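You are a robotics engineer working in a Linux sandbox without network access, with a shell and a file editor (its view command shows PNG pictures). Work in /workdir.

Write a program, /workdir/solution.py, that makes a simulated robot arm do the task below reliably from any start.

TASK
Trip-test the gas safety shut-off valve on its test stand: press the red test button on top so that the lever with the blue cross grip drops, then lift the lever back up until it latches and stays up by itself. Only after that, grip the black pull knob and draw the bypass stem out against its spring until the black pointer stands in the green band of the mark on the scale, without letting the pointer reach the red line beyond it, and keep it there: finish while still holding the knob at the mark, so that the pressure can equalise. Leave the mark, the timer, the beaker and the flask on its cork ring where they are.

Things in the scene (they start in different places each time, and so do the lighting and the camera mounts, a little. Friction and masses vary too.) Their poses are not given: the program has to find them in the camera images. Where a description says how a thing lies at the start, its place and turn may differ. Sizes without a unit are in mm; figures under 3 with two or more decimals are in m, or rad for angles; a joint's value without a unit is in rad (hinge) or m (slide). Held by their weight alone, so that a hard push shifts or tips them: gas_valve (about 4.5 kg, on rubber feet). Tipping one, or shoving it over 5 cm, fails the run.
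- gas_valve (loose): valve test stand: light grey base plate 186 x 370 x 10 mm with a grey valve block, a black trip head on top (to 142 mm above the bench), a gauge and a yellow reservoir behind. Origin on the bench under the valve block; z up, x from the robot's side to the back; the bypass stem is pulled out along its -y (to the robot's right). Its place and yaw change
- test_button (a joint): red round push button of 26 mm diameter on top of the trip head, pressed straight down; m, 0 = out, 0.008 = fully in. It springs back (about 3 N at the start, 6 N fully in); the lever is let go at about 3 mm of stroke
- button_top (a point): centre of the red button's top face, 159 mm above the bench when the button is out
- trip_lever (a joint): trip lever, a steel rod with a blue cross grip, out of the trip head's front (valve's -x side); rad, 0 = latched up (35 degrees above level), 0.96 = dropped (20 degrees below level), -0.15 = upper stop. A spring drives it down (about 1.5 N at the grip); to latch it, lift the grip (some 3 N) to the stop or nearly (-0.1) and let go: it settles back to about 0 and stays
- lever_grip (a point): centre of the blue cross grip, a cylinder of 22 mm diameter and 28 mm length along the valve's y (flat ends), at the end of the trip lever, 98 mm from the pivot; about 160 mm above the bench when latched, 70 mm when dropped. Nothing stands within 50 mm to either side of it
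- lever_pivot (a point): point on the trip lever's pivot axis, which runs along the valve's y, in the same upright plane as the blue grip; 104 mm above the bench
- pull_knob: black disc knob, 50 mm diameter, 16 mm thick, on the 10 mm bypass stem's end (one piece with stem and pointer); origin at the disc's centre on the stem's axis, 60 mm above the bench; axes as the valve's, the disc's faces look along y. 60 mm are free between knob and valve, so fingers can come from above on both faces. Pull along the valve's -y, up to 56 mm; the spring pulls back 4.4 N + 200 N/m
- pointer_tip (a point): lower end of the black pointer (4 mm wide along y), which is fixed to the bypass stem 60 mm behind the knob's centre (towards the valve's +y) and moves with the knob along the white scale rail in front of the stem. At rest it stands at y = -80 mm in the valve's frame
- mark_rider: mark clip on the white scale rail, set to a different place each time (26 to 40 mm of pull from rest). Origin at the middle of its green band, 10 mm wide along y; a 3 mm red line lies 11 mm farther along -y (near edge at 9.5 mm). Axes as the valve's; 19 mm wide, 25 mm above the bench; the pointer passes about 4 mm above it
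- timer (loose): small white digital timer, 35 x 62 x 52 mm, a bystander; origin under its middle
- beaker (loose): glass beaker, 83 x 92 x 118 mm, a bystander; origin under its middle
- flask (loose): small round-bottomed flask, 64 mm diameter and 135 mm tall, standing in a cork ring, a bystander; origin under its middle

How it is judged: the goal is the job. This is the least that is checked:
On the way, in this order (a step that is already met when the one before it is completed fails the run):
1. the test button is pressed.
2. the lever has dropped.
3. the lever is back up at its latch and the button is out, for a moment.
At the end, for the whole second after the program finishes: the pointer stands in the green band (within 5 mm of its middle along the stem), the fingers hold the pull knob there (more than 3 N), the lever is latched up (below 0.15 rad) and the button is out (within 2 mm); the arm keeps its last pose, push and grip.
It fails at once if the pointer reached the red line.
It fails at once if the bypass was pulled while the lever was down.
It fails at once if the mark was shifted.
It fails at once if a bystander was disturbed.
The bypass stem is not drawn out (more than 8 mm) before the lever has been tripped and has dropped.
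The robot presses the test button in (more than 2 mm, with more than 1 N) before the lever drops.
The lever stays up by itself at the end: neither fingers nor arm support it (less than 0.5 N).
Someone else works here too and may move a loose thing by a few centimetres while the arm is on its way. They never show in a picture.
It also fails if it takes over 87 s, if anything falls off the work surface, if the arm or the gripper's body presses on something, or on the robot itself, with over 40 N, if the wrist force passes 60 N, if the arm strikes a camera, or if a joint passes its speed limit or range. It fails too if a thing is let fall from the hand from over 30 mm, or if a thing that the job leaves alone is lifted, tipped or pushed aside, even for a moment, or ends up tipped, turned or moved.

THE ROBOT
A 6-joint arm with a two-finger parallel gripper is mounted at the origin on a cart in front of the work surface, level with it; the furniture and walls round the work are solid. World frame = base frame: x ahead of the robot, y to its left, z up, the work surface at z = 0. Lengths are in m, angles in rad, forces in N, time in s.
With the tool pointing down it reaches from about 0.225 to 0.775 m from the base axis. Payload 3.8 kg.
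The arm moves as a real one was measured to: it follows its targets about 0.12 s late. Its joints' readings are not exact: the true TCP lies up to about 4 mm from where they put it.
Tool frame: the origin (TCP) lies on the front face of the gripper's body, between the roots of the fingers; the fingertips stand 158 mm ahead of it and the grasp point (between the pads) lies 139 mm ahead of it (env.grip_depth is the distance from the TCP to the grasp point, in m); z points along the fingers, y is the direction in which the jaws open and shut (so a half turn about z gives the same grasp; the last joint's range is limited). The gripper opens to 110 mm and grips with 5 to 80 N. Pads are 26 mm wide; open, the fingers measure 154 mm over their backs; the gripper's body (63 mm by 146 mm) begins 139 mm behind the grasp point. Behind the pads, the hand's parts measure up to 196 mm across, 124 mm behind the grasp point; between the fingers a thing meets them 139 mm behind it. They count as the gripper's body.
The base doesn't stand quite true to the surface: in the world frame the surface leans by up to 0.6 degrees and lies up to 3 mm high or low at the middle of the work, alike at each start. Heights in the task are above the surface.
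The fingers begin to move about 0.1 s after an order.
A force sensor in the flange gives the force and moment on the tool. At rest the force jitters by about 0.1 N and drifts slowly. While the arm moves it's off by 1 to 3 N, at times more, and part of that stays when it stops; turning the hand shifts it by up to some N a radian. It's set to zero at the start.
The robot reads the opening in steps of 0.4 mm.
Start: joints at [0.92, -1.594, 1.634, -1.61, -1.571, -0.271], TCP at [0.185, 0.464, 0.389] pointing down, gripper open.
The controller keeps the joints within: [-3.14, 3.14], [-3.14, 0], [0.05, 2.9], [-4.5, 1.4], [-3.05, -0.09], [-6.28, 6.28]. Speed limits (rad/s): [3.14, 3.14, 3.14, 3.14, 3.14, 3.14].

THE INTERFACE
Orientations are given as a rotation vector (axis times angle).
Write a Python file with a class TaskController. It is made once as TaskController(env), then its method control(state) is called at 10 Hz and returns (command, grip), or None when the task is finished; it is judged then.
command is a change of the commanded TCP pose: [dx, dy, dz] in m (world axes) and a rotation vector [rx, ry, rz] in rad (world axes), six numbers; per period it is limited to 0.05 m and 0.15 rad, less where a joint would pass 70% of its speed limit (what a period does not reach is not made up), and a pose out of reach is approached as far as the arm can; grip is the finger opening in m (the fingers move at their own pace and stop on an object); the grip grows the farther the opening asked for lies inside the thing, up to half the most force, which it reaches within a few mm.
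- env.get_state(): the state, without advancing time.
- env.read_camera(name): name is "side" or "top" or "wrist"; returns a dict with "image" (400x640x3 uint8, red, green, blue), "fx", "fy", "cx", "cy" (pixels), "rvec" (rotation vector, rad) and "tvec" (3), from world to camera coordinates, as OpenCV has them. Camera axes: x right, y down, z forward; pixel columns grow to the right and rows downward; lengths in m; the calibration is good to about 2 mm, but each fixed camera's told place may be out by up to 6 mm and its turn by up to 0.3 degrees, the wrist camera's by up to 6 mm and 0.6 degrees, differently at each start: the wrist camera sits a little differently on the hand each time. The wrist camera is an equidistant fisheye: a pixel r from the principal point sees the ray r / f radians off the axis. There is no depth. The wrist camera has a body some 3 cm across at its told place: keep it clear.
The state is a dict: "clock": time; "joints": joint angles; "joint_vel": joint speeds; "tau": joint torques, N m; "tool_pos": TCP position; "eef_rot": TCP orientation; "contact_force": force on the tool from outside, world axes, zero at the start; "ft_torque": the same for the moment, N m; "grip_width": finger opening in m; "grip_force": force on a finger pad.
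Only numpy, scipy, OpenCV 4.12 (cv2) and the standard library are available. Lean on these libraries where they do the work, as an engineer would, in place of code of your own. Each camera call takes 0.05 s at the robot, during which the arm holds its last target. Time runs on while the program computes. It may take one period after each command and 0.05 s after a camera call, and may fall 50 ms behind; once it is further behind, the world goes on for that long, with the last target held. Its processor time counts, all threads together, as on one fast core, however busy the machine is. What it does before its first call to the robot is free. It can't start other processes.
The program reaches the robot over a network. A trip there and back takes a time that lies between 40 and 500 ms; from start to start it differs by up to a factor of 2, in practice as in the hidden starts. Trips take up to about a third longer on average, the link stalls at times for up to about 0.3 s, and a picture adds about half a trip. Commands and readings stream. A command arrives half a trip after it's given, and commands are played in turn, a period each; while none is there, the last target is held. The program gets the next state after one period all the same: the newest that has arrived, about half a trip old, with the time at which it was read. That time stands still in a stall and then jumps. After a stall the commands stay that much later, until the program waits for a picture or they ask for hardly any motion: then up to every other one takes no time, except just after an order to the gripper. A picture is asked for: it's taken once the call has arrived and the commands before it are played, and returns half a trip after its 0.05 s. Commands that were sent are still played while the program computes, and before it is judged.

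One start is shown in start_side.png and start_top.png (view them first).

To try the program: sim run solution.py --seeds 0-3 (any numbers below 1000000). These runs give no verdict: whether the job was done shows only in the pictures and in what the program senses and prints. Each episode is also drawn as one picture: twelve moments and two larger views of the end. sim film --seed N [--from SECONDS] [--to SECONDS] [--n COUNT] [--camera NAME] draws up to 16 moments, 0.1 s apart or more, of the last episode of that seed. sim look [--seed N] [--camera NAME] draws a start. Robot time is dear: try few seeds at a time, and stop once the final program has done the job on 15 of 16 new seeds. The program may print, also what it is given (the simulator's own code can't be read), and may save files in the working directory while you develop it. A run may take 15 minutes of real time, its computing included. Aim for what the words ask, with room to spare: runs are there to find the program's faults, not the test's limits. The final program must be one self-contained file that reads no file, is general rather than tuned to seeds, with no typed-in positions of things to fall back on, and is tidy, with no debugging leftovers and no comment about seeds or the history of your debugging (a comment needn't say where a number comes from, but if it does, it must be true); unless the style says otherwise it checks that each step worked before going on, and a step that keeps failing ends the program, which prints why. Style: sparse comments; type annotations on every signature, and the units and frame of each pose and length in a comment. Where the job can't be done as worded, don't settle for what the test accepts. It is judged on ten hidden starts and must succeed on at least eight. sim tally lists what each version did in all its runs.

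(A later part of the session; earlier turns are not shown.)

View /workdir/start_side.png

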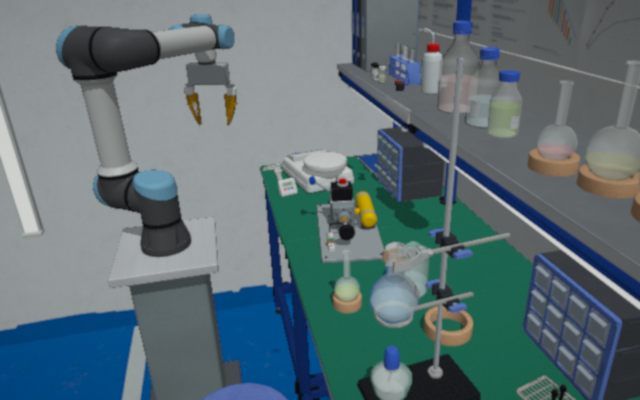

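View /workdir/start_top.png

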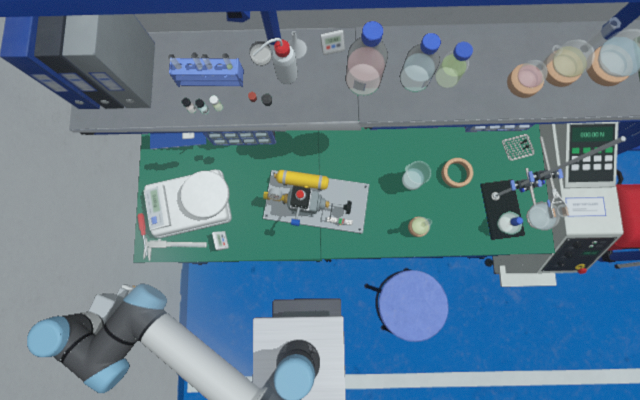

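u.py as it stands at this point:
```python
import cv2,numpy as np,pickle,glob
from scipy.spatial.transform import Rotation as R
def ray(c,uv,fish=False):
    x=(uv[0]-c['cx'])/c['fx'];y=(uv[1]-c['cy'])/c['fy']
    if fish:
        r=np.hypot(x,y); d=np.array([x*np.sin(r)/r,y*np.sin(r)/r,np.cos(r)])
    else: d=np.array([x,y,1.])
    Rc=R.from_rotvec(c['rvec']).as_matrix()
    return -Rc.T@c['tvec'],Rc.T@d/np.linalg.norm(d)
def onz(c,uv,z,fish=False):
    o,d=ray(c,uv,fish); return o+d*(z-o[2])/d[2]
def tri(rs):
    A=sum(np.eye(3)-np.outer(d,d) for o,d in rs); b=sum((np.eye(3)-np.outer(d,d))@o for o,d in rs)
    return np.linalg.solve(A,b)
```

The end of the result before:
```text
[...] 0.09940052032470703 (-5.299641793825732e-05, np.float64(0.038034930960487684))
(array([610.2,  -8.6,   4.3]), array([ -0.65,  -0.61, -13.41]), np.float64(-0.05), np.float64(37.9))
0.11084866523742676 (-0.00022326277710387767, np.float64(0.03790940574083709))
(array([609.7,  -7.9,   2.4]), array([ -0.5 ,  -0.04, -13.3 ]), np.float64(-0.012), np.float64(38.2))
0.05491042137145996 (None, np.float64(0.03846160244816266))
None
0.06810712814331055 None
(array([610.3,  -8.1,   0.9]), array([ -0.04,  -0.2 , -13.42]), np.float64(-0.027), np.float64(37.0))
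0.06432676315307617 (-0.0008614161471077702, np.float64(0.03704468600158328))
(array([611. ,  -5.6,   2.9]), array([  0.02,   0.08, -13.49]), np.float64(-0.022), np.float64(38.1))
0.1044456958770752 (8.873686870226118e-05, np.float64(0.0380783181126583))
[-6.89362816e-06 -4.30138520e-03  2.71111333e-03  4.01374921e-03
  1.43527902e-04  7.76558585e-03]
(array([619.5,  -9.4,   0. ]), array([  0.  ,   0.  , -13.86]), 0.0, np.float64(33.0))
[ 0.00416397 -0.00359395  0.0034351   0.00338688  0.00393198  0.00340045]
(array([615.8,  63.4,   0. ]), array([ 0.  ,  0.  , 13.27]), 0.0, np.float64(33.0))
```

```bash
cd /workdir; cat solution.py devtail.py > dev.py; sim run dev.py --seeds 1-1
cat > tr.py <<'E'
from u import *
import sys
f=sorted(glob.glob('data/r_*'))[int(sys.argv[1])]
shots,log,e=pickle.load(open(f,'rb'))
ims=[c['image'][...,::-1] for n,c,*_ in shots if n=='wrist'][1:]
while len(ims)%3: ims.append(ims[0]*0)
cv2.imwrite('m.png',np.vstack([np.hstack(ims[i:i+3]) for i in range(0,len(ims),3)]))
F0=np.mean([s['contact_force'] for s,_,_,w,_ in log if 'press_button/resting_force/wait' in w][:3],axis=0)
for s,t,g,w,v in log:
    if any(k in w for k in sys.argv[2:]):
        Ri=R.from_rotvec(v[1]).inv()
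        print('%.1f'%s['clock'],w.replace('/follow','').replace('/wait','')[-28:],(Ri.apply(s['tool_pos']-v[0])*1000).round(1),(Ri.apply(t-s['tool_pos'])*1000).round(1),'F',Ri.apply(s['contact_force']-F0).round(1),'g %.1f %.1f %.1f'%(g*1000,s['grip_width']*1000,s['grip_force']))
E
python3 tr.py -1 press pinch lift draw
```

View /workdir/m.png

```text
seed 1: ran (45.93 s)
  peaks (forces smoothed over 0.04 s; joint_speed as a share of its limit): {'wrist_N': 20.25, 'joint_speed': 0.45}
  printed:
    t=0.0 [615.6  63.5   0. ] [ 0.    0.   13.21] lev 0.000 mark 33.0 trip/survey/move_tips/move/follow
    t=4.6 [614.9  57.1  -0. ] [ 0.05 -0.08 13.55] lev -0.007 mark 31.4 trip/press_button/move/follow
    t=12.2 [ 6.152e+02  5.720e+01 -6.000e-01] [ 0.13 -0.08 13.6 ] lev 0.961 mark 31.5 latch/take_grip/move/follow
    t=14.4 [ 6.151e+02  5.830e+01 -6.000e-01] [ 0.13 -0.08 13.6 ] lev 0.961 mark 31.5 latch/take_grip/move/follow
    t=32.6 [615.1  57.6  -2.5] [ 0.24 -0.04 13.66] lev -0.013 mark 30.3 take_knob/move/follow
    t=33.9 [615.   58.   -2.5] [ 0.24 -0.04 13.66] lev -0.013 mark 30.3 take_knob/move/follow
    Done: the pointer is held 0.0 mm from the band's middle.
    mount [ 4.2 -3.6  3.4  3.4  3.9  3.4]
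seed 1 drawn, picture: /workdir/pics/film_5_1.png
1 run
4.6 trip/press_button/move [-51.6 -18.2 348.5] [ 0.8  4.9 -1.2] F [-0.1 -0.1 -0. ] g 0.0 0.4 0.0
5.1 trip/press_button/move [-51.5 -18.3 348.6] [ 2.4 17.  -4.1] F [-0.1 -0.2 -0. ] g 0.0 0.4 0.0
5.2 trip/press_button/move [-51.6 -18.3 348.6] [ 4.4 31.3 -7.6] F [-0.4 -0.  -0.1] g 0.0 0.4 0.0
5.3 trip/press_button/move [-51.5 -18.  348.5] [  6.   42.9 -10.4] F [-0.8 -0.8  0. ] g 0.0 0.4 0.0
5.4 trip/press_button/move [-50.6 -12.3 347.1] [  5.9  42.3 -10.2] F [-0.1 -1.5 -0.5] g 0.0 0.4 0.0
5.5 trip/press_button/move [-49.3  -2.7 344.8] [ 4.5 32.7 -9.7] F [ 0.  -0.9  0.2] g 0.0 0.4 0.0
5.6 trip/press_button/move [-47.4  10.4 341.6] [  2.6  19.6 -11. ] F [-0.1  0.4 -0.4] g 0.0 0.4 0.0
5.7 trip/press_button/move [-46.   21.4 339. ] [  1.2   8.6 -13.7] F [-0.4  0.4 -1.3] g 0.0 0.4 0.0
5.8 trip/press_button/move [-45.1  27.9 337.3] [  0.3   2.1 -16.6] F [-0.1  0.1  0. ] g 0.0 0.4 0.0
5.9 trip/press_button/move [-44.8  29.6 335.9] [  0.    0.4 -17. ] F [-0.5 -0.   0. ] g 0.0 0.4 0.0
6.0 _button/resting_force/settle [-44.8  30.  332.6] [ -0.    0.  -13.7] F [-0.1  0.4 -0. ] g 0.0 0.4 0.0
6.1 _button/resting_force/settle [-44.8  30.  328.3] [-0.   0.  -9.3] F [-0.1  0.5  0. ] g 0.0 0.4 0.0
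6.2 _button/resting_force/settle [-44.8  30.  323.5] [-0.  -0.  -4.6] F [-0.2  0.2  0.1] g 0.0 0.4 0.0
6.3 _button/resting_force/settle [-44.8  30.  320.7] [ 0.   0.  -1.8] F [-0.   0.2 -0.4] g 0.0 0.4 0.0
6.4 p/press_button/resting_force [-44.8  30.  319. ] [ 0.   0.  -0.1] F [0.1 0.2 0.2] g 0.0 0.4 0.0
6.5 p/press_button/resting_force [-44.8  30.  318.9] [-0.  0. -0.] F [-0.1 -0.4 -0.1] g 0.0 0.4 0.0
6.6 p/press_button/resting_force [-44.8  30.  318.9] [-0.  0. -0.] F [-0.   0.2 -0.1] g 0.0 0.4 0.0
6.7 trip/press_button/creep [-44.8  30.  318.9] [-0.  -0.  -0.7] F [-0.3  0.2  0.1] g 0.0 0.4 0.0
6.8 trip/press_button/creep [-44.8  30.  318.9] [-0.   0.  -1.4] F [-0.3  0.1  0.5] g 0.0 0.4 0.0
6.9 trip/press_button/creep [-44.8  30.  318.9] [-0.  -0.  -2.1] F [-0.3 -0.1  0.2] g 0.0 0.4 0.0
7.0 trip/press_button/creep [-44.8  30.  318.9] [-0.  -0.  -2.8] F [-0.5  0.2  0.2] g 0.0 0.4 0.0
7.1 trip/press_button/creep [-44.8  30.  318.6] [-0.  -0.  -3.2] F [-0.3 -0.1 -0. ] g 0.0 0.4 0.0
7.2 trip/press_button/creep [-44.8  30.  317.9] [-0.  -0.  -3.1] F [-0.1  0.4  0.1] g 0.0 0.4 0.0
7.3 trip/press_button/creep [-44.8  30.  317.2] [-0.   0.  -3.2] F [-0.3  0.1  0.5] g 0.0 0.4 0.0
7.4 trip/press_button/creep [-44.8  30.  316.5] [-0.   0.  -3.2] F [-0.6 -0.2 -0.1] g 0.0 0.4 0.0
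7.5 trip/press_button/creep [-44.8  30.  315.8] [-0.  -0.  -3.2] F [-0.6 -0.   0.3] g 0.0 0.4 0.0
7.6 trip/press_button/creep [-44.8  30.  315.1] [-0.   0.  -3.1] F [-0.5  0.3 -0.2] g 0.0 0.4 0.0
7.7 trip/press_button/creep [-44.8  30.  314.4] [-0.   0.  -3.1] F [-0.  -0.1  0.5] g 0.0 0.4 0.0
7.8 trip/press_button/creep [-44.8  30.  313.7] [-0.   0.  -3.1] F [-0.2 -0.1  0.8] g 0.0 0.4 0.0
7.9 trip/press_button/creep [-44.8  30.  312.9] [-0.   0.  -3.1] F [-0.3 -0.3  0.2] g 0.0 0.4 0.0
8.0 trip/press_button/creep [-44.8  30.  312.3] [-0.   0.  -3.2] F [-0.1 -0.1  0.4] g 0.0 0.4 0.0
8.1 trip/press_button/creep [-44.8  30.  311.5] [-0.   0.  -3.1] F [ 0.5 -0.3  0.3] g 0.0 0.4 0.0
8.2 trip/press_button/creep [-44.8  30.  310.8] [-0.  -0.  -3.1] F [-0.3 -0.2  0.9] g 0.0 0.4 0.2
8.3 trip/press_button/move [-44.8  30.  310.2] [-0.   0.  -2.8] F [-0.3  0.1  2.1] g 0.0 0.4 0.9
8.4 trip/press_button/move [-44.8  30.  309.7] [-0.1  0.  -2.9] F [-1.1 -0.2  3.5] g 0.0 0.4 1.7
8.5 trip/press_button/move [-44.8  30.  309.1] [-0.1  0.  -3.2] F [-1.5  0.2  4.2] g 0.0 0.4 1.8
8.6 trip/press_button/move [-44.8  30.  308.5] [-0.1  0.  -3.2] F [-1.1  0.3  4.1] g 0.0 0.4 1.9
8.7 trip/press_button/move [-44.8  30.  308. ] [-0.1  0.  -2.9] F [-0.9  0.2  3.7] g 0.0 0.4 1.8
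8.8 trip/press_button/settle [-44.8  30.  307.4] [-0.1  0.  -2.4] F [-1.2 -0.1  3.7] g 0.0 0.4 1.7
8.9 trip/press_button/settle [-44.8  30.  306.7] [-0.1  0.  -1.6] F [-1.1  0.3  1.8] g 0.0 0.4 0.9
9.0 trip/press_button/settle [-44.8  30.  306.2] [-0.   0.  -1.1] F [-0.3 -0.2  0.3] g 0.0 0.4 0.1
9.1 trip/press_button/settle [-44.7  30.  305.6] [-0.1  0.  -0.6] F [-1.1  0.   4.2] g 0.0 0.4 2.1
9.2 trip/press_button/settle [-44.7  30.  305.5] [-0.1  0.  -0.5] F [-0.9  0.1  4.2] g 0.0 0.4 2.1
9.3 trip/press_button/settle [-44.7  30.  305.5] [-0.1  0.  -0.5] F [-1.3  0.3  4.1] g 0.0 0.4 2.1
9.4 trip/press_button/settle [-44.7  30.  305.5] [-0.1  0.  -0.5] F [-1.3  0.3  4.2] g 0.0 0.4 2.1
9.5 trip/press_button/settle [-44.7  30.  305.5] [-0.1  0.  -0.5] F [-1.1  0.2  4.4] g 0.0 0.4 2.1
9.6 trip/press_button/settle [-44.7  30.  305.5] [-0.1  0.  -0.5] F [-0.9  0.   4.4] g 0.0 0.4 2.1
9.7 trip/press_button/settle [-44.7  30.  305.5] [-0.1  0.  -0.5] F [-1.3  0.2  4.3] g 0.0 0.4 2.1
9.8 trip/press_button/settle [-44.7  30.  305.5] [-0.1  0.  -0.5] F [-1.1  0.   4.3] g 0.0 0.4 2.1
9.9 trip/press_button/settle [-44.7  30.  305.5] [-0.1  0.  -0.5] F [-1.1  0.1  4.4] g 0.0 0.4 2.1
10.0 trip/press_button/settle [-44.7  30.  305.5] [-0.1  0.  -0.5] F [-1.1  0.4  4.1] g 0.0 0.4 2.1
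10.1 trip/press_button/settle [-44.7  30.  305.5] [-0.1  0.  -0.5] F [-1.2  0.3  4.6] g 0.0 0.4 2.1
10.2 trip/press_button/settle [-44.7  30.  305.5] [-0.1  0.  -0.5] F [-0.9  0.2  3.9] g 0.0 0.4 2.1
10.3 trip/press_button/settle [-44.7  30.  305.5] [-0.1  0.  -0.5] F [-1.4  0.3  4.2] g 0.0 0.4 2.1
10.4 trip/press_button/settle [-44.7  30.  305.5] [-0.1  0.  -0.5] F [-1.1  0.4  4.5] g 0.0 0.4 2.1
10.5 trip/press_button/settle [-44.7  30.  305.5] [-0.1  0.  -0.5] F [-1.2 -0.1  4.6] g 0.0 0.4 2.1
10.6 trip/press_button/settle [-44.7  30.  305.5] [-0.1  0.  -0.5] F [-0.8  0.4  4.4] g 0.0 0.4 2.1
10.7 trip/press_button/settle [-44.7  30.  305.5] [-0.1  0.  -0.5] F [-1.2 -0.1  4. ] g 0.0 0.4 2.1
10.8 trip/press_button/move [-44.7  30.  305.5] [-0.1  0.   3.4] F [-1.4  0.   4.3] g 0.0 0.4 2.1
10.9 trip/press_button/move [-44.7  30.  305.5] [-0.1  0.  12.5] F [-1.1 -0.   4.5] g 0.0 0.4 2.1
11.0 trip/press_button/move [-44.7  30.  305.5] [-0.1  0.  23.5] F [-1.2  0.2  4.4] g 0.0 0.4 2.1
11.1 trip/press_button/move [-44.8  30.  305.6] [-0.   0.  32.5] F [-0.8  0.1  3.6] g 0.0 0.4 2.1
11.2 trip/press_button/move [-44.8  30.  308.1] [ 0.   0.  33.8] F [-0.8  0.   2. ] g 0.0 0.4 1.5
15.7 latch/take_grip/pinch/settle [-160.2   29.7  213.7] [  4.7   0.3 -12.7] F [-0.2 -0.1 -0.5] g 70.0 69.8 0.0
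15.8 latch/take_grip/pinch/settle [-158.    29.8  207.5] [ 2.4  0.2 -6.5] F [-0.1 -0.2 -0.3] g 70.0 69.8 0.0
15.9 latch/take_grip/pinch/settle [-157.    29.9  204.6] [ 1.4  0.1 -3.6] F [ 0.  -0.1 -0.8] g 70.0 69.8 0.0
16.0 latch/take_grip/pinch/settle [-155.9   30.   201.6] [ 0.3  0.  -0.6] F [-1.  -0.2 -0.2] g 70.0 69.8 0.0
16.1 /take_grip/pinch/set_opening [-155.7   30.   201.1] [ 0.1 -0.  -0.1] F [-0.5 -0.1  0.1] g 32.0 69.8 0.0
16.2 /take_grip/pinch/set_opening [-155.6   30.   201. ] [ 0. -0. -0.] F [-0.5 -0.3  0.3] g 32.0 69.8 0.0
16.3 /take_grip/pinch/set_opening [-155.6   30.   201. ] [0. 0. 0.] F [-0.3 -0.2  0.4] g 32.0 69.8 0.0
16.4 /take_grip/pinch/set_opening [-155.6   30.   201. ] [-0.  0. -0.] F [-0.5 -0.2  0.4] g 32.0 69.8 0.0
16.5 /take_grip/pinch/set_opening [-155.6   30.   201. ] [-0. -0.  0.] F [-0.3  0.   0.1] g 32.0 47.0 0.0
16.6 /take_grip/pinch/set_opening [-155.6   30.   201. ] [-0.  0. -0.] F [-0.1 -0.3  0.2] g 32.0 38.3 0.0
16.7 latch/take_grip/pinch [-155.6   30.   201. ] [-0.  0. -0.] F [-0.6 -0.1  0.3] g 28.0 32.3 0.0
16.8 latch/take_grip/pinch [-155.6   30.   201. ] [-0.  0. -0.] F [-0.5 -0.3 -0.2] g 28.0 31.9 0.0
16.9 latch/take_grip/pinch [-155.6   30.   201. ] [-0. -0.  0.] F [-0.3 -0.2 -0. ] g 28.0 31.9 0.0
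17.0 latch/take_grip/pinch [-155.6   30.   201. ] [-0.  0. -0.] F [-0.7 -0.1  0.1] g 28.0 31.9 0.0
17.1 latch/take_grip/pinch [-155.6   30.   201. ] [-0.  0. -0.] F [-0.3 -0.3  0.1] g 28.0 29.1 0.0
17.2 latch/take_grip/pinch [-155.6   29.9  201. ] [-0.   0.1 -0. ] F [-0.6 -0.9  0.2] g 28.0 28.1 0.5
17.3 latch/take_grip/pinch [-155.6   29.9  201. ] [ 0.   0.1 -0. ] F [-0.8 -1.2 -0.2] g 28.0 28.1 0.6
17.4 latch/take_grip/pinch [-155.6   29.9  201. ] [ 0.   0.1 -0. ] F [-0.4 -1.3 -0.2] g 27.4 28.1 0.6
17.5 latch/take_grip/pinch [-155.6   29.9  201. ] [ 0.   0.1 -0. ] F [-0.3 -1.5 -0. ] g 27.4 28.1 0.6
17.6 latch/take_grip/pinch [-155.6   29.9  201. ] [ 0.   0.1 -0. ] F [-0.2 -1.3  0. ] g 27.4 28.1 0.6
17.7 latch/take_grip/pinch [-155.6   29.9  201. ] [ 0.   0.1 -0. ] F [-0.5 -1.4 -0.1] g 27.4 28.1 0.6
17.8 latch/take_grip/pinch [-155.6   29.9  201. ] [-0.   0.1 -0. ] F [-0.4 -1.5 -0.1] g 27.4 27.7 3.3
17.9 latch/take_grip/pinch [-155.6   29.9  201. ] [ 0.   0.1 -0. ] F [-0.5 -1.6  0.1] g 27.4 27.4 4.1
18.0 latch/take_grip/pinch [-155.6   29.9  201. ] [ 0.   0.1 -0. ] F [-0.4 -1.5  0.1] g 27.4 27.4 4.2
18.1 latch/take_grip/pinch [-155.6   29.9  201. ] [ 0.   0.1 -0. ] F [-0.2 -1.8  0.1] g 26.8 27.4 4.2
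18.2 latch/take_grip/pinch [-155.6   29.9  201. ] [ 0.   0.1 -0. ] F [-0.4 -1.5  0.1] g 26.8 27.4 4.2
18.3 latch/take_grip/pinch [-155.6   29.9  201. ] [ 0.   0.1 -0. ] F [-0.5 -1.4  0. ] g 26.8 27.4 4.2
18.4 latch/take_grip/pinch [-155.6   29.9  201. ] [ 0.   0.1 -0. ] F [-0.6 -1.6 -0.2] g 26.8 27.4 4.2
18.5 latch/take_grip/pinch [-155.6   29.9  201. ] [-0.   0.1 -0. ] F [-0.2 -1.6  0.2] g 26.8 27.0 7.4
18.6 latch/take_grip/pinch [-155.6   29.9  201. ] [ 0.   0.1 -0. ] F [-0.5 -1.7 -0.1] g 26.8 27.0 8.3
18.7 latch/take_grip/pinch [-155.6   29.9  201. ] [ 0.   0.1 -0. ] F [-0.2 -1.9  0.1] g 26.8 27.0 8.4
18.8 latch/take_grip/pinch [-155.6   29.9  201. ] [ 0.   0.1 -0. ] F [-0.2 -1.7  0.3] g 26.2 27.0 8.4
18.9 latch/take_grip/pinch [-155.6   29.9  201. ] [ 0.   0.1 -0. ] F [-0.2 -1.4  0.1] g 26.2 27.0 8.4
19.0 latch/take_grip/pinch [-155.6   29.9  201. ] [ 0.   0.1 -0. ] F [-0.4 -1.7  0.3] g 26.2 27.0 8.4
19.1 latch/take_grip/pinch [-155.6   29.9  201. ] [ 0.   0.1 -0. ] F [-0.6 -1.3 -0.1] g 26.2 27.0 8.4
19.2 latch/take_grip/pinch [-155.6   29.9  201. ] [ 0.   0.1 -0. ] F [-0.4 -1.7 -0.1] g 26.2 26.7 11.8
19.3 latch/take_grip/pinch [-155.6   29.9  201. ] [ 0.   0.1 -0. ] F [-0.6 -1.6  0.3] g 26.2 26.3 12.5
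19.4 latch/take_grip/pinch [-155.6   29.9  201. ] [-0.   0.1 -0. ] F [-0.5 -1.5  0.2] g 26.2 26.3 12.6
19.5 latch/lift_lever [-155.6   29.9  201. ] [-0.1  0.1  0.3] F [-0.5 -1.9 -0.1] g 26.2 26.3 12.6
19.6 latch/lift_lever [-155.6   29.9  201. ] [-0.4  0.1  1.1] F [-0.4 -1.4  0. ] g 26.2 26.3 12.6
19.7 latch/lift_lever [-155.6   29.9  201. ] [-0.9  0.1  2.5] F [-0.5 -1.3  0.2] g 26.2 26.3 12.6
19.8 latch/lift_lever [-155.6   29.9  201.1] [-1.5  0.1  4.3] F [-0.2 -1.6 -0.4] g 26.2 26.3 12.6
19.9 latch/lift_lever [-155.7   29.8  201.2] [-2.   0.2  6.4] F [ 0.2 -1.9 -0.7] g 26.2 26.3 12.6
20.0 latch/lift_lever [-155.8   29.8  201.5] [-2.7  0.2  8.8] F [ 0.1 -1.7 -0.8] g 26.2 26.3 12.6
20.1 latch/lift_lever [-156.3   29.9  202.9] [-2.9  0.1 10.6] F [ 0.5 -1.5 -1.5] g 26.2 26.3 12.6
20.2 latch/lift_lever [-156.7   29.9  204. ] [-3.3  0.1 12.9] F [ 0.6 -1.5 -1.8] g 26.2 26.3 12.6
20.3 latch/lift_lever [-157.6   29.9  206.9] [-3.   0.1 13.8] F [ 1.4 -1.7 -2.7] g 26.2 26.3 12.6
20.4 latch/lift_lever [-158.3   29.9  209.4] [-2.7  0.1 15.3] F [ 2.1 -1.3 -3.5] g 26.2 26.3 12.6
20.5 latch/lift_lever [-158.9   29.9  212.1] [-2.4  0.1 16.9] F [ 2.3 -1.4 -2.9] g 26.2 26.3 12.6
20.6 latch/lift_lever [-159.7   29.9  215.4] [-1.8  0.1 18. ] F [ 1.5 -2.2 -3.6] g 26.2 26.3 12.6
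20.7 latch/lift_lever [-160.3   29.9  218.7] [-1.2  0.1 19.3] F [ 1.7 -1.5 -3.2] g 26.2 26.3 12.6
20.8 latch/lift_lever [-160.9   30.   223.2] [-0.3  0.  19.4] F [ 1.3 -1.6 -3.4] g 26.2 26.3 12.6
20.9 latch/lift_lever [-161.1   30.   225.6] [ 0.5  0.  21.7] F [ 0.8 -1.5 -3.8] g 26.2 26.3 12.6
21.0 latch/lift_lever [-161.5   30.   230.2] [ 1.5  0.  21.7] F [ 1.3 -0.3 -3.5] g 26.2 26.3 12.6
21.1 latch/lift_lever [-161.5   30.   235.8] [ 2.5 -0.  20.7] F [ 0.9 -0.2 -3.7] g 26.2 26.3 12.6
21.2 latch/lift_lever [-161.4   30.1  240.3] [ 3.5 -0.1 20.6] F [ 0.2 -0.1 -4.5] g 26.2 26.3 12.6
21.3 latch/lift_lever [-161.1   30.1  244.3] [ 4.5 -0.1 20.9] F [-0.3  0.1 -3.6] g 26.2 26.3 12.6
21.4 latch/lift_lever [-160.4   30.1  249.6] [ 5.2 -0.1 19.7] F [-0.2  0.2 -4.5] g 26.2 26.3 12.6
21.5 latch/lift_lever [-160.    30.1  252.2] [ 6.3 -0.1 20.8] F [-0.7  0.3 -5.5] g 26.2 26.3 12.6
21.6 latch/lift_lever [-158.6   30.1  258.4] [ 6.5 -0.1 18. ] F [-0.8 -0.1 -5.4] g 26.2 26.3 12.6
21.7 latch/lift_lever [-157.8   30.1  261.3] [ 7.3 -0.1 18.4] F [-1.6  0.2 -5.4] g 26.2 26.3 12.6
21.8 latch/lift_lever [-156.3   30.1  266.1] [ 7.3 -0.1 16.4] F [-1.9  0.7 -5. ] g 26.2 26.3 12.6
21.9 latch/lift_lever [-154.7   30.1  270.4] [ 7.1 -0.1 14.5] F [-3.9  0.6 -4. ] g 26.2 26.3 12.6
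22.0 latch/lift_lever [-153.2   30.1  274.1] [ 6.8 -0.1 12.9] F [-4.1  1.1 -3.1] g 26.2 26.3 12.6
22.1 latch/lift_lever [-152.    30.1  276.6] [ 6.7 -0.1 11.9] F [-3.8  1.6 -2.3] g 26.2 26.3 12.5
22.2 latch/lift_lever [-150.2   30.1  280.2] [ 5.7 -0.1  9.5] F [-4.3  1.6 -1.6] g 26.2 26.3 12.5
22.3 latch/lift_lever [-148.7   30.1  282.9] [ 4.7 -0.1  7.6] F [-4.5  0.9 -1.4] g 26.2 26.3 12.5
22.4 latch/lift_lever [-147.4   30.2  285.2] [ 3.6 -0.2  5.5] F [-4.7  1.6 -1. ] g 26.2 26.3 12.5
22.5 t_lever/resting_force/settle [-146.2   30.2  287.1] [ 2.4 -0.2  3.6] F [-5.1  1.4 -0.3] g 26.2 26.3 12.5
22.6 t_lever/resting_force/settle [-145.1   30.2  288.8] [ 1.3 -0.2  2. ] F [-5.2  1.7 -0.1] g 26.2 26.3 12.5
22.7 t_lever/resting_force/settle [-144.6   30.2  289.5] [ 0.8 -0.2  1.2] F [-4.7  1.9 -0.3] g 26.2 26.3 12.5
22.8 t_lever/resting_force/settle [-144.1   30.2  290.2] [ 0.3 -0.2  0.5] F [-4.4  1.8  0.2] g 26.2 26.3 12.5
22.9 t_lever/resting_force/settle [-144.    30.2  290.4] [ 0.2 -0.2  0.4] F [-4.   1.9 -0. ] g 26.2 26.3 12.5
23.0 t_lever/resting_force/settle [-144.    30.2  290.4] [ 0.2 -0.2  0.4] F [-4.2  1.9 -0.2] g 26.2 26.3 12.5
23.1 t_lever/resting_force/settle [-144.    30.2  290.4] [ 0.2 -0.2  0.3] F [-4.1  2.   0.3] g 26.2 26.3 12.5
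23.2 t_lever/resting_force/settle [-144.    30.2  290.4] [ 0.2 -0.2  0.3] F [-4.   1.9  0.2] g 26.2 26.3 12.5
23.3 t_lever/resting_force/settle [-144.    30.2  290.4] [ 0.2 -0.2  0.3] F [-4.1  2.3 -0.1] g 26.2 26.3 12.5
23.4 t_lever/resting_force/settle [-144.    30.2  290.4] [ 0.2 -0.2  0.3] F [-4.2  2.2  0.2] g 26.2 26.3 12.5
23.5 t_lever/resting_force/settle [-144.    30.2  290.4] [ 0.2 -0.2  0.3] F [-4.2  2.   0. ] g 26.2 26.3 12.5
23.6 t_lever/resting_force/settle [-144.    30.2  290.4] [ 0.2 -0.2  0.3] F [-4.1  1.8  0.4] g 26.2 26.3 12.5
23.7 t_lever/resting_force/settle [-144.    30.2  290.4] [ 0.2 -0.2  0.3] F [-4.2  2.2 -0.2] g 26.2 26.3 12.5
23.8 t_lever/resting_force/settle [-144.    30.2  290.4] [ 0.2 -0.2  0.3] F [-4.1  2.2  0.2] g 26.2 26.3 12.5
23.9 t_lever/resting_force/settle [-144.    30.2  290.4] [ 0.2 -0.2  0.3] F [-4.2  2.1  0.1] g 26.2 26.3 12.5
24.0 t_lever/resting_force/settle [-144.    30.2  290.4] [ 0.2 -0.2  0.3] F [-4.   2.2 -0.1] g 26.2 26.3 12.5
24.1 t_lever/resting_force/settle [-144.    30.2  290.4] [ 0.2 -0.2  0.3] F [-4.1  1.8  0.3] g 26.2 26.3 12.5
24.2 t_lever/resting_force/settle [-144.    30.2  290.4] [ 0.2 -0.2  0.3] F [-4.2  2.   0.1] g 26.2 26.3 12.5
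24.3 t_lever/resting_force/settle [-144.    30.2  290.4] [ 0.2 -0.2  0.3] F [-3.9  2.6  0.4] g 26.2 26.3 12.5
24.4 t_lever/resting_force/settle [-144.    30.2  290.4] [ 0.2 -0.2  0.3] F [-4.1  2.1 -0. ] g 26.2 26.3 12.5
24.5 tch/lift_lever/resting_force [-144.    30.2  290.4] [ 0.2 -0.2  0.3] F [-3.9  2.2  0. ] g 26.2 26.3 12.5
24.6 tch/lift_lever/resting_force [-144.    30.2  290.4] [ 0.2 -0.2  0.3] F [-4.1  2.  -0. ] g 26.2 26.3 12.5
24.7 tch/lift_lever/resting_force [-144.    30.2  290.4] [ 0.2 -0.2  0.3] F [-4.1  2.   0.3] g 26.2 26.3 12.5
24.8 latch/lift_lever/creep [-144.    30.2  290.4] [ 0.6 -0.2  0.9] F [-3.7  2.   0.2] g 26.2 26.3 12.5
24.9 latch/lift_lever/creep [-144.    30.2  290.4] [ 1.  -0.2  1.5] F [-4.2  2.4 -0.3] g 26.2 26.3 12.5
25.0 latch/lift_lever/creep [-144.    30.2  290.4] [ 1.4 -0.2  2.1] F [-4.   2.1  0. ] g 26.2 26.3 12.5
25.1 latch/lift_lever/creep [-144.    30.2  290.4] [ 1.9 -0.2  2.6] F [-4.3  1.9  0.1] g 26.2 26.3 12.5
25.2 latch/lift_lever/creep [-143.8   30.2  290.7] [ 2.1 -0.2  2.9] F [-4.   2.3  0.1] g 26.2 26.3 12.5
25.3 latch/lift_lever/creep [-143.4   30.2  291.2] [ 2.1 -0.2  2.9] F [-3.6  1.9  0.9] g 26.2 26.3 12.5
25.4 latch/lift_lever/creep [-143.    30.2  291.8] [ 2.1 -0.2  2.9] F [-4.   2.1  0.5] g 26.2 26.3 12.5
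25.5 latch/lift_lever/creep [-142.7   30.2  292.3] [ 2.2 -0.2  2.9] F [-4.4  1.9  0. ] g 26.2 26.3 12.5
25.6 latch/lift_lever/creep [-142.2   30.2  292.9] [ 2.2 -0.2  2.8] F [-4.7  1.8 -0.3] g 26.2 26.3 12.5
25.7 latch/lift_lever/creep [-141.7   30.2  293.5] [ 2.2 -0.2  2.8] F [-4.5  1.7 -0.4] g 26.2 26.3 12.5
25.8 latch/lift_lever/creep [-141.3   30.2  294. ] [ 2.2 -0.2  2.9] F [-5.3  1.7 -0.1] g 26.2 26.3 12.5
25.9 latch/lift_lever/creep [-141.1   30.2  294.3] [ 1.9 -0.2  2.5] F [-5.2  2.1 -0.5] g 26.2 26.3 12.5
26.0 latch/lift_lever/creep [-140.5   30.2  295.1] [ 1.8 -0.2  2.3] F [-5.6  1.7 -0.1] g 26.2 26.3 12.5
26.1 latch/lift_lever/creep [-140.2   30.2  295.5] [ 1.9 -0.2  2.5] F [-5.4  1.6 -0.6] g 26.2 26.3 12.5
26.2 latch/lift_lever/creep [-139.6   30.2  296.2] [ 1.9 -0.2  2.3] F [-5.2  1.4 -0.5] g 26.2 26.3 12.5
26.3 latch/lift_lever/creep [-139.5   30.2  296.3] [ 2.2 -0.2  2.6] F [-5.5  1.6 -0.7] g 26.2 26.3 12.5
26.4 latch/lift_lever/creep [-139.1   30.2  296.8] [ 2.3 -0.2  2.8] F [-5.6  1.4 -0.8] g 26.2 26.3 12.5
26.5 latch/lift_lever/creep [-138.8   30.2  297.2] [ 2.4 -0.2  2.8] F [-6.1  1.9 -0.6] g 26.2 26.3 12.5
26.6 latch/lift_lever/creep [-138.3   30.2  297.8] [ 2.4 -0.2  2.8] F [-5.9  1.9 -0.2] g 26.2 26.3 12.5
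26.7 latch/lift_lever/creep [-137.9   30.2  298.3] [ 2.  -0.2  2.3] F [-6.   2.  -0.2] g 26.2 26.3 12.5
26.8 latch/lift_lever/creep [-137.5   30.2  298.7] [ 2.1 -0.2  2.4] F [-6.2  1.5  0.2] g 26.2 26.3 12.5
26.8 latch/lift_lever/creep [-137.5   30.2  298.7] [ 2.1 -0.2  2.4] F [-6.2  1.5  0.2] g 26.2 26.3 12.5
27.0 latch/lift_lever/creep [-136.6   30.2  299.7] [ 1.6 -0.2  1.9] F [-5.6  1.6  0.1] g 26.2 26.3 12.5
27.1 latch/lift_lever/creep [-136.2   30.2  300.2] [ 1.7 -0.2  1.9] F [-6.1  1.4  0. ] g 26.2 26.3 12.5
27.2 latch/lift_lever/creep [-135.9   30.2  300.5] [ 1.9 -0.2  2.1] F [-6.   1.4 -0.2] g 26.2 26.3 12.5
27.3 latch/lift_lever/creep [-135.7   30.2  300.6] [ 2.2 -0.2  2.5] F [-6.   1.7  0. ] g 26.2 26.3 12.5
27.4 latch/lift_lever/creep [-135.5   30.2  301. ] [ 2.4 -0.2  2.7] F [-5.8  1.9 -0. ] g 26.2 26.3 12.5
27.5 latch/lift_lever/creep [-135.    30.2  301.4] [ 2.5 -0.2  2.7] F [-6.1  1.6  0.3] g 26.2 26.3 12.5
27.6 latch/lift_lever/creep [-134.6   30.2  301.9] [ 2.  -0.2  2.2] F [-5.8  1.9  0.5] g 26.2 26.3 12.5
27.7 latch/lift_lever/creep [-134.1   30.2  302.4] [ 2.1 -0.2  2.2] F [-6.1  2.1  0.4] g 26.2 26.3 12.5
27.8 latch/lift_lever/creep [-133.6   30.2  302.9] [ 2.1 -0.2  2.1] F [-6.2  2.   0.9] g 26.2 26.3 12.5
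27.9 latch/lift_lever/creep [-133.1   30.2  303.5] [ 2.  -0.2  2.1] F [-6.  2.  1.] g 26.2 26.3 12.5
28.0 latch/lift_lever/creep [-132.8   30.2  303.7] [ 1.9 -0.2  1.9] F [-5.9  1.9  0.7] g 26.2 26.3 12.5
28.1 latch/lift_lever/creep [-132.6   30.2  303.9] [ 1.7 -0.2  1.8] F [-6.8  1.9  0.2] g 26.2 26.3 12.5
28.2 latch/lift_lever/creep [-132.2   30.2  304.2] [ 1.2 -0.2  1.4] F [-8.2  1.7 -1.3] g 26.2 26.3 12.5
28.3 latch/lift_lever/move [-131.8   30.2  304.5] [ 0.1 -0.2  0.3] F [-9.3  1.4 -1.8] g 26.2 26.3 12.5
28.4 latch/lift_lever/move [-131.6   30.2  304.6] [-1.9 -0.2 -1.9] F [-10.7   1.3  -2.1] g 26.2 26.3 12.5
28.5 latch/lift_lever/move [-131.6   30.2  304.7] [-4.4 -0.2 -4.5] F [-10.5   1.2  -1.9] g 26.2 26.3 12.5
28.6 latch/lift_lever/move [-131.6   30.2  304.7] [-6.7 -0.2 -7.1] F [-10.3   1.5  -2.2] g 26.2 26.3 12.5
28.7 latch/lift_lever/move [-131.9   30.1  304.3] [-8.2 -0.1 -8.8] F [-9.6  1.7 -0.4] g 26.2 26.3 12.5
28.8 latch/lift_lever/move [-133.2   30.1  303.1] [-7.7 -0.1 -8.5] F [-6.7  2.2  2.4] g 26.2 26.3 12.5
28.9 latch/lift_lever/settle [-135.2   30.2  300.9] [-5.6 -0.2 -6.3] F [-6.3  2.1  2.6] g 26.2 26.3 12.5
29.0 latch/lift_lever/settle [-136.9   30.2  299. ] [-3.9 -0.2 -4.4] F [-4.9  2.4  2.3] g 26.2 26.3 12.5
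29.1 latch/lift_lever/settle [-139.2   30.2  296.6] [-1.7 -0.2 -1.9] F [-2.6  2.   0.1] g 26.2 26.3 12.5
29.2 latch/lift_lever/settle [-140.5   30.1  295. ] [-0.3 -0.1 -0.3] F [-1.2  1.1 -0.9] g 26.2 26.3 12.6
34.9 take_knob/pinch/settle [ -63.4 -140.2  234.3] [  4.3   0.2 -11.8] F [-0.2 -0.5  0.2] g 46.0 46.0 0.0
35.1 take_knob/pinch/settle [ -61.  -140.1  227.5] [ 1.8  0.1 -4.9] F [-0.3 -0.2 -0.3] g 46.0 46.0 0.0
35.2 take_knob/pinch/settle [ -60.  -140.   224.7] [ 0.8  0.  -2.1] F [-0.3 -0.6  0. ] g 46.0 46.0 0.0
35.3 take_knob/pinch/settle [ -59.4 -140.   223. ] [ 0.2 -0.  -0.4] F [-0.1 -0.1 -0.3] g 46.0 46.0 0.0
35.4 take_knob/pinch/set_opening [ -59.2 -140.   222.6] [ 0. -0. -0.] F [-0.1 -0.1  0.3] g 20.0 46.0 0.0
35.5 take_knob/pinch/set_opening [ -59.2 -140.   222.6] [ 0.  0. -0.] F [-0.3 -0.   0.2] g 20.0 46.0 0.0
35.6 take_knob/pinch/set_opening [ -59.2 -140.   222.6] [-0. -0. -0.] F [-0.2  0.1  0.3] g 20.0 46.0 0.0
35.7 take_knob/pinch/set_opening [ -59.2 -140.   222.6] [-0.  0. -0.] F [-0.1  0.1  0.6] g 20.0 46.0 0.0
35.7 take_knob/pinch/set_opening [ -59.2 -140.   222.6] [-0.  0. -0.] F [-0.4 -0.1 -0.1] g 20.0 36.9 0.0
35.9 take_knob/pinch [ -59.2 -140.   222.6] [0. 0. 0.] F [-0.2 -0.2  0.3] g 16.0 21.1 0.0
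36.0 take_knob/pinch [ -59.2 -140.   222.6] [ 0. -0.  0.] F [-0.4 -0.4  0.1] g 16.0 20.0 0.0
36.1 take_knob/pinch [ -59.2 -140.   222.6] [ 0.  0. -0.] F [-0.2  0.   0.2] g 16.0 20.0 0.0
36.2 take_knob/pinch [ -59.2 -140.   222.6] [ 0. -0.  0.] F [-0.1  0.1  0.2] g 16.0 20.0 0.0
36.3 take_knob/pinch [ -59.2 -140.   222.6] [ 0. -0.  0.] F [-0.3 -0.1  0. ] g 16.0 17.2 0.0
36.4 take_knob/pinch [ -59.2 -140.1  222.6] [ 0.   0.1 -0. ] F [-0.3 -1.2  0.5] g 16.0 16.1 0.5
36.5 take_knob/pinch [ -59.2 -140.1  222.6] [ 0.   0.1 -0. ] F [-0.4 -1.2 -0.1] g 16.0 16.1 0.5
36.6 take_knob/pinch [ -59.2 -140.1  222.6] [ 0.   0.1 -0. ] F [ 0.  -1.3  0.1] g 15.4 16.1 0.5
36.7 take_knob/pinch [ -59.2 -140.1  222.6] [ 0.   0.1 -0. ] F [-0.1 -1.2 -0. ] g 15.4 16.1 0.5
36.8 take_knob/pinch [ -59.2 -140.1  222.6] [ 0.   0.1 -0. ] F [-0.  -1.2 -0.2] g 15.4 16.1 0.5
36.9 take_knob/pinch [ -59.2 -140.1  222.6] [ 0.   0.1 -0. ] F [ 0.2 -1.4  0. ] g 15.4 16.1 0.5
36.9 take_knob/pinch [ -59.2 -140.1  222.6] [ 0.   0.1 -0. ] F [-0.1 -1.3 -0.1] g 15.4 15.8 1.3
37.0 take_knob/pinch [ -59.2 -140.1  222.6] [ 0.   0.1 -0. ] F [ 0.2 -1.4 -0.2] g 15.4 15.4 2.8
37.2 take_knob/pinch [ -59.2 -140.1  222.6] [ 0.   0.1 -0. ] F [ 0.  -1.2  0. ] g 15.4 15.4 3.0
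37.3 take_knob/pinch [ -59.2 -140.1  222.6] [ 0.   0.1 -0. ] F [-0.1 -1.  -0. ] g 14.8 15.4 3.0
37.4 take_knob/pinch [ -59.2 -140.1  222.6] [ 0.   0.1 -0. ] F [ 0.  -0.9  0.1] g 14.8 15.4 3.0
37.5 take_knob/pinch [ -59.2 -140.1  222.6] [ 0.   0.1 -0. ] F [ 0.1 -1.3  0.1] g 14.8 15.4 3.0
37.6 take_knob/pinch [ -59.2 -140.1  222.6] [ 0.   0.1 -0. ] F [-0.1 -1.4 -0.3] g 14.8 15.4 3.0
37.7 take_knob/pinch [ -59.2 -140.1  222.6] [ 0.   0.1 -0. ] F [-0.1 -1.2 -0.1] g 14.8 15.1 5.4
37.8 take_knob/pinch [ -59.2 -140.1  222.6] [ 0.   0.1 -0. ] F [ 0.  -0.9 -0.1] g 14.8 15.1 6.2
37.9 take_knob/pinch [ -59.2 -140.1  222.6] [ 0.   0.1 -0. ] F [-0.1 -1.1 -0. ] g 14.8 15.1 6.2
37.9 take_knob/pinch [ -59.2 -140.1  222.6] [ 0.   0.1 -0. ] F [-0.2 -1.2  0.1] g 14.2 15.1 6.2
38.1 take_knob/pinch [ -59.2 -140.1  222.6] [ 0.   0.1 -0. ] F [-0.1 -1.2  0.1] g 14.2 15.1 6.2
38.2 take_knob/pinch [ -59.2 -140.1  222.6] [ 0.   0.1 -0. ] F [-0.6 -1.   0.4] g 14.2 15.1 6.2
38.3 take_knob/pinch [ -59.2 -140.1  222.6] [ 0.   0.1 -0. ] F [ 0.2 -1.2  0. ] g 14.2 15.1 6.2
38.4 take_knob/pinch [ -59.2 -140.1  222.6] [ 0.   0.1 -0. ] F [-0.5 -1.   0.1] g 14.2 14.4 8.8
38.5 take_knob/pinch [ -59.2 -140.1  222.6] [ 0.   0.1 -0. ] F [-0.  -0.9  0.4] g 14.2 14.4 9.6
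38.6 take_knob/pinch [ -59.2 -140.1  222.6] [ 0.   0.1 -0. ] F [-0.2 -0.6 -0. ] g 14.2 14.4 9.7
38.7 take_knob/pinch [ -59.2 -140.1  222.6] [ 0.   0.1 -0. ] F [-0.  -0.9 -0.1] g 13.6 14.4 9.7
38.8 take_knob/pinch [ -59.2 -140.1  222.6] [ 0.   0.1 -0. ] F [ 0.  -1.1  0.6] g 13.6 14.4 9.7
38.9 take_knob/pinch [ -59.2 -140.1  222.6] [ 0.   0.1 -0. ] F [-0.3 -1.  -0. ] g 13.6 14.4 9.7
38.9 take_knob/pinch [ -59.2 -140.1  222.6] [ 0.   0.1 -0. ] F [-0.2 -0.9 -0.2] g 13.6 14.4 9.7
38.9 take_knob/pinch [ -59.2 -140.1  222.6] [ 0.   0.1 -0. ] F [-0.2 -0.9 -0.2] g 13.6 14.4 9.7
39.2 take_knob/pinch [ -59.2 -140.2  222.6] [ 0.   0.2 -0. ] F [ 0.  -1.4 -0.7] g 13.6 14.0 16.0
39.3 take_knob/pinch [ -59.2 -140.2  222.6] [ 0.   0.2 -0. ] F [ 0.3 -1.8 -0.6] g 13.6 14.0 16.1
39.4 take_knob/pinch [ -59.2 -140.2  222.6] [ 0.   0.2 -0. ] F [ 0.7 -1.8 -0.5] g 13.0 14.0 16.1
39.5 take_knob/pinch [ -59.2 -140.2  222.6] [ 0.   0.2 -0. ] F [ 0.4 -1.8 -0.6] g 13.0 14.0 16.1
39.6 take_knob/pinch [ -59.2 -140.2  222.6] [ 0.   0.2 -0. ] F [ 0.2 -1.3 -0.3] g 13.0 14.0 16.1
39.7 take_knob/pinch [ -59.2 -140.2  222.6] [ 0.   0.2 -0. ] F [ 0.2 -1.5 -0.1] g 13.0 14.0 16.1
39.8 take_knob/pinch [ -59.2 -140.2  222.6] [ 0.   0.2 -0. ] F [ 0.2 -1.3 -0.4] g 13.0 14.0 16.1
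39.9 take_knob/pinch [ -59.2 -140.2  222.6] [ 0.   0.2 -0. ] F [ 0.6 -1.5 -0.7] g 13.0 13.7 28.9
40.0 take_knob/pinch [ -59.2 -140.2  222.6] [ 0.   0.2 -0. ] F [ 0.3 -1.7 -0.6] g 13.0 13.7 29.3
40.1 draw_to_mark/look [ -59.2 -140.2  222.6] [ 0.   0.2 -0. ] F [ 0.2 -1.4 -0.4] g 13.0 13.7 29.3
40.2 draw_to_mark/look [ -59.2 -140.2  222.6] [ 0.   0.2 -0. ] F [ 0.6 -1.3 -0. ] g 13.0 13.7 29.3
40.2 draw_to_mark/look [ -59.2 -140.2  222.6] [ 0.   0.2 -0. ] F [ 0.4 -1.7 -0.7] g 13.0 13.7 29.3
40.4 draw_to_mark/look [ -59.2 -140.2  222.6] [ 0.   0.2 -0. ] F [ 0.1 -1.7 -0.6] g 13.0 13.7 29.3
40.5 draw_to_mark/move [ -59.2 -140.2  222.6] [ 0.  -0.1 -0. ] F [-0.1 -1.3 -0.6] g 13.0 13.7 29.3
40.9 draw_to_mark/move [ -59.2 -140.2  222.6] [ 0.  -0.9 -0. ] F [ 0.3 -1.4 -0.7] g 13.0 13.7 29.3
41.0 draw_to_mark/move [ -59.2 -140.2  222.6] [ 0.  -2.1 -0. ] F [-0.  -1.  -0.2] g 13.0 13.7 29.3
41.1 draw_to_mark/move [ -59.2 -140.3  222.6] [ 0.  -3.5 -0. ] F [-0.5 -0.9 -0.3] g 13.0 13.7 29.3
41.2 draw_to_mark/move [ -59.2 -140.3  222.6] [ 0.  -5.3 -0. ] F [-1.  -0.1  0.6] g 13.0 13.7 29.4
41.3 draw_to_mark/move [ -59.2 -140.6  222.6] [ 0.  -7.1  0. ] F [-2.8  4.   3.2] g 13.0 13.7 29.5
41.4 draw_to_mark/move [ -59.2 -141.4  222.6] [-0.  -8.5  0. ] F [-3.6  4.6  4.2] g 13.0 13.7 29.6
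41.5 draw_to_mark/move [ -59.2 -141.8  222.6] [ -0.  -10.4  -0. ] F [-3.8  4.7  4.8] g 13.0 13.7 29.6
41.6 draw_to_mark/move [ -59.2 -144.1  222.6] [  0.  -10.5  -0. ] F [-4.5  5.5  4.5] g 13.0 13.7 29.6
41.7 draw_to_mark/move [ -59.2 -146.4  222.6] [  0.  -10.6  -0. ] F [-5.3  6.2  5.5] g 13.0 13.7 29.6
41.8 draw_to_mark/move [ -59.2 -148.2  222.6] [  0. -11.  -0.] F [-6.1  6.5  6.1] g 13.0 13.7 29.6
41.9 draw_to_mark/move [ -59.2 -150.6  222.6] [  0.  -10.7  -0.1] F [-6.9  7.4  6.8] g 13.0 13.7 29.6
42.0 draw_to_mark/move [ -59.2 -153.1  222.6] [  0.  -10.   -0.1] F [-7.2  7.8  7.1] g 13.0 13.7 29.7
42.1 draw_to_mark/move [ -59.2 -155.4  222.7] [ 0.  -9.2 -0.1] F [-8.3  7.8  8.2] g 13.0 13.7 29.7
42.2 draw_to_mark/move [ -59.2 -157.7  222.7] [ 0.  -8.2 -0.1] F [-9.   8.1  8.9] g 13.0 13.7 29.7
42.3 draw_to_mark/move [ -59.2 -159.6  222.7] [ 0.1 -7.  -0.1] F [-8.8  8.6  9.5] g 13.0 13.7 29.7
42.4 draw_to_mark/move [ -59.2 -161.7  222.7] [ 0.1 -5.2 -0.1] F [-9.6  9.4  9.6] g 13.0 13.7 29.7
42.5 draw_to_mark/look [ -59.2 -163.3  222.7] [ 0.1 -3.5 -0.2] F [-9.7  9.7 10.1] g 13.0 13.7 29.7
42.6 draw_to_mark/look [ -59.2 -164.7  222.7] [ 0.1 -2.2 -0.2] F [-10.2   9.8  10.4] g 13.0 13.7 29.7
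42.7 draw_to_mark/look [ -59.2 -165.5  222.8] [ 0.1 -1.4 -0.2] F [-10.3   9.9  10.9] g 13.0 13.7 29.8
42.8 draw_to_mark/look [ -59.2 -166.   222.8] [ 0.1 -0.8 -0.2] F [-10.8   9.5  10.4] g 13.0 13.7 29.8
42.9 draw_to_mark/move [ -59.2 -166.2  222.8] [ 0.1 -1.2 -0.2] F [-11.    9.4  10.7] g 13.0 13.7 29.8
43.4 draw_to_mark/move [ -59.2 -166.2  222.8] [ 0.1 -2.5 -0.2] F [-11.2   9.9  10.6] g 13.0 13.7 29.8
43.5 draw_to_mark/move [ -59.2 -166.2  222.8] [ 0.1 -4.  -0.2] F [-10.9   9.6  10.5] g 13.0 13.7 29.8
43.6 draw_to_mark/move [ -59.2 -166.3  222.8] [ 0.1 -5.1 -0.2] F [-10.9   9.8  10.3] g 13.0 13.7 29.8
43.7 draw_to_mark/move [ -59.2 -167.   222.8] [ 0.1 -5.  -0.2] F [-11.3   9.8  10.8] g 13.0 13.7 29.8
43.8 draw_to_mark/look [ -59.2 -168.2  222.8] [ 0.1 -3.8 -0.2] F [-11.6  10.1  11.3] g 13.0 13.7 29.8
43.9 draw_to_mark/look [ -59.2 -169.3  222.8] [ 0.1 -2.7 -0.2] F [-11.5  10.   12.2] g 13.0 13.7 29.8
44.0 draw_to_mark/look [ -59.2 -170.   222.8] [ 0.1 -2.  -0.2] F [-11.9  10.8  12.4] g 13.0 13.7 29.8
44.1 draw_to_mark/look [ -59.2 -171.   222.8] [ 0.1 -1.  -0.2] F [-12.1  10.7  12.6] g 13.0 13.7 29.8
```

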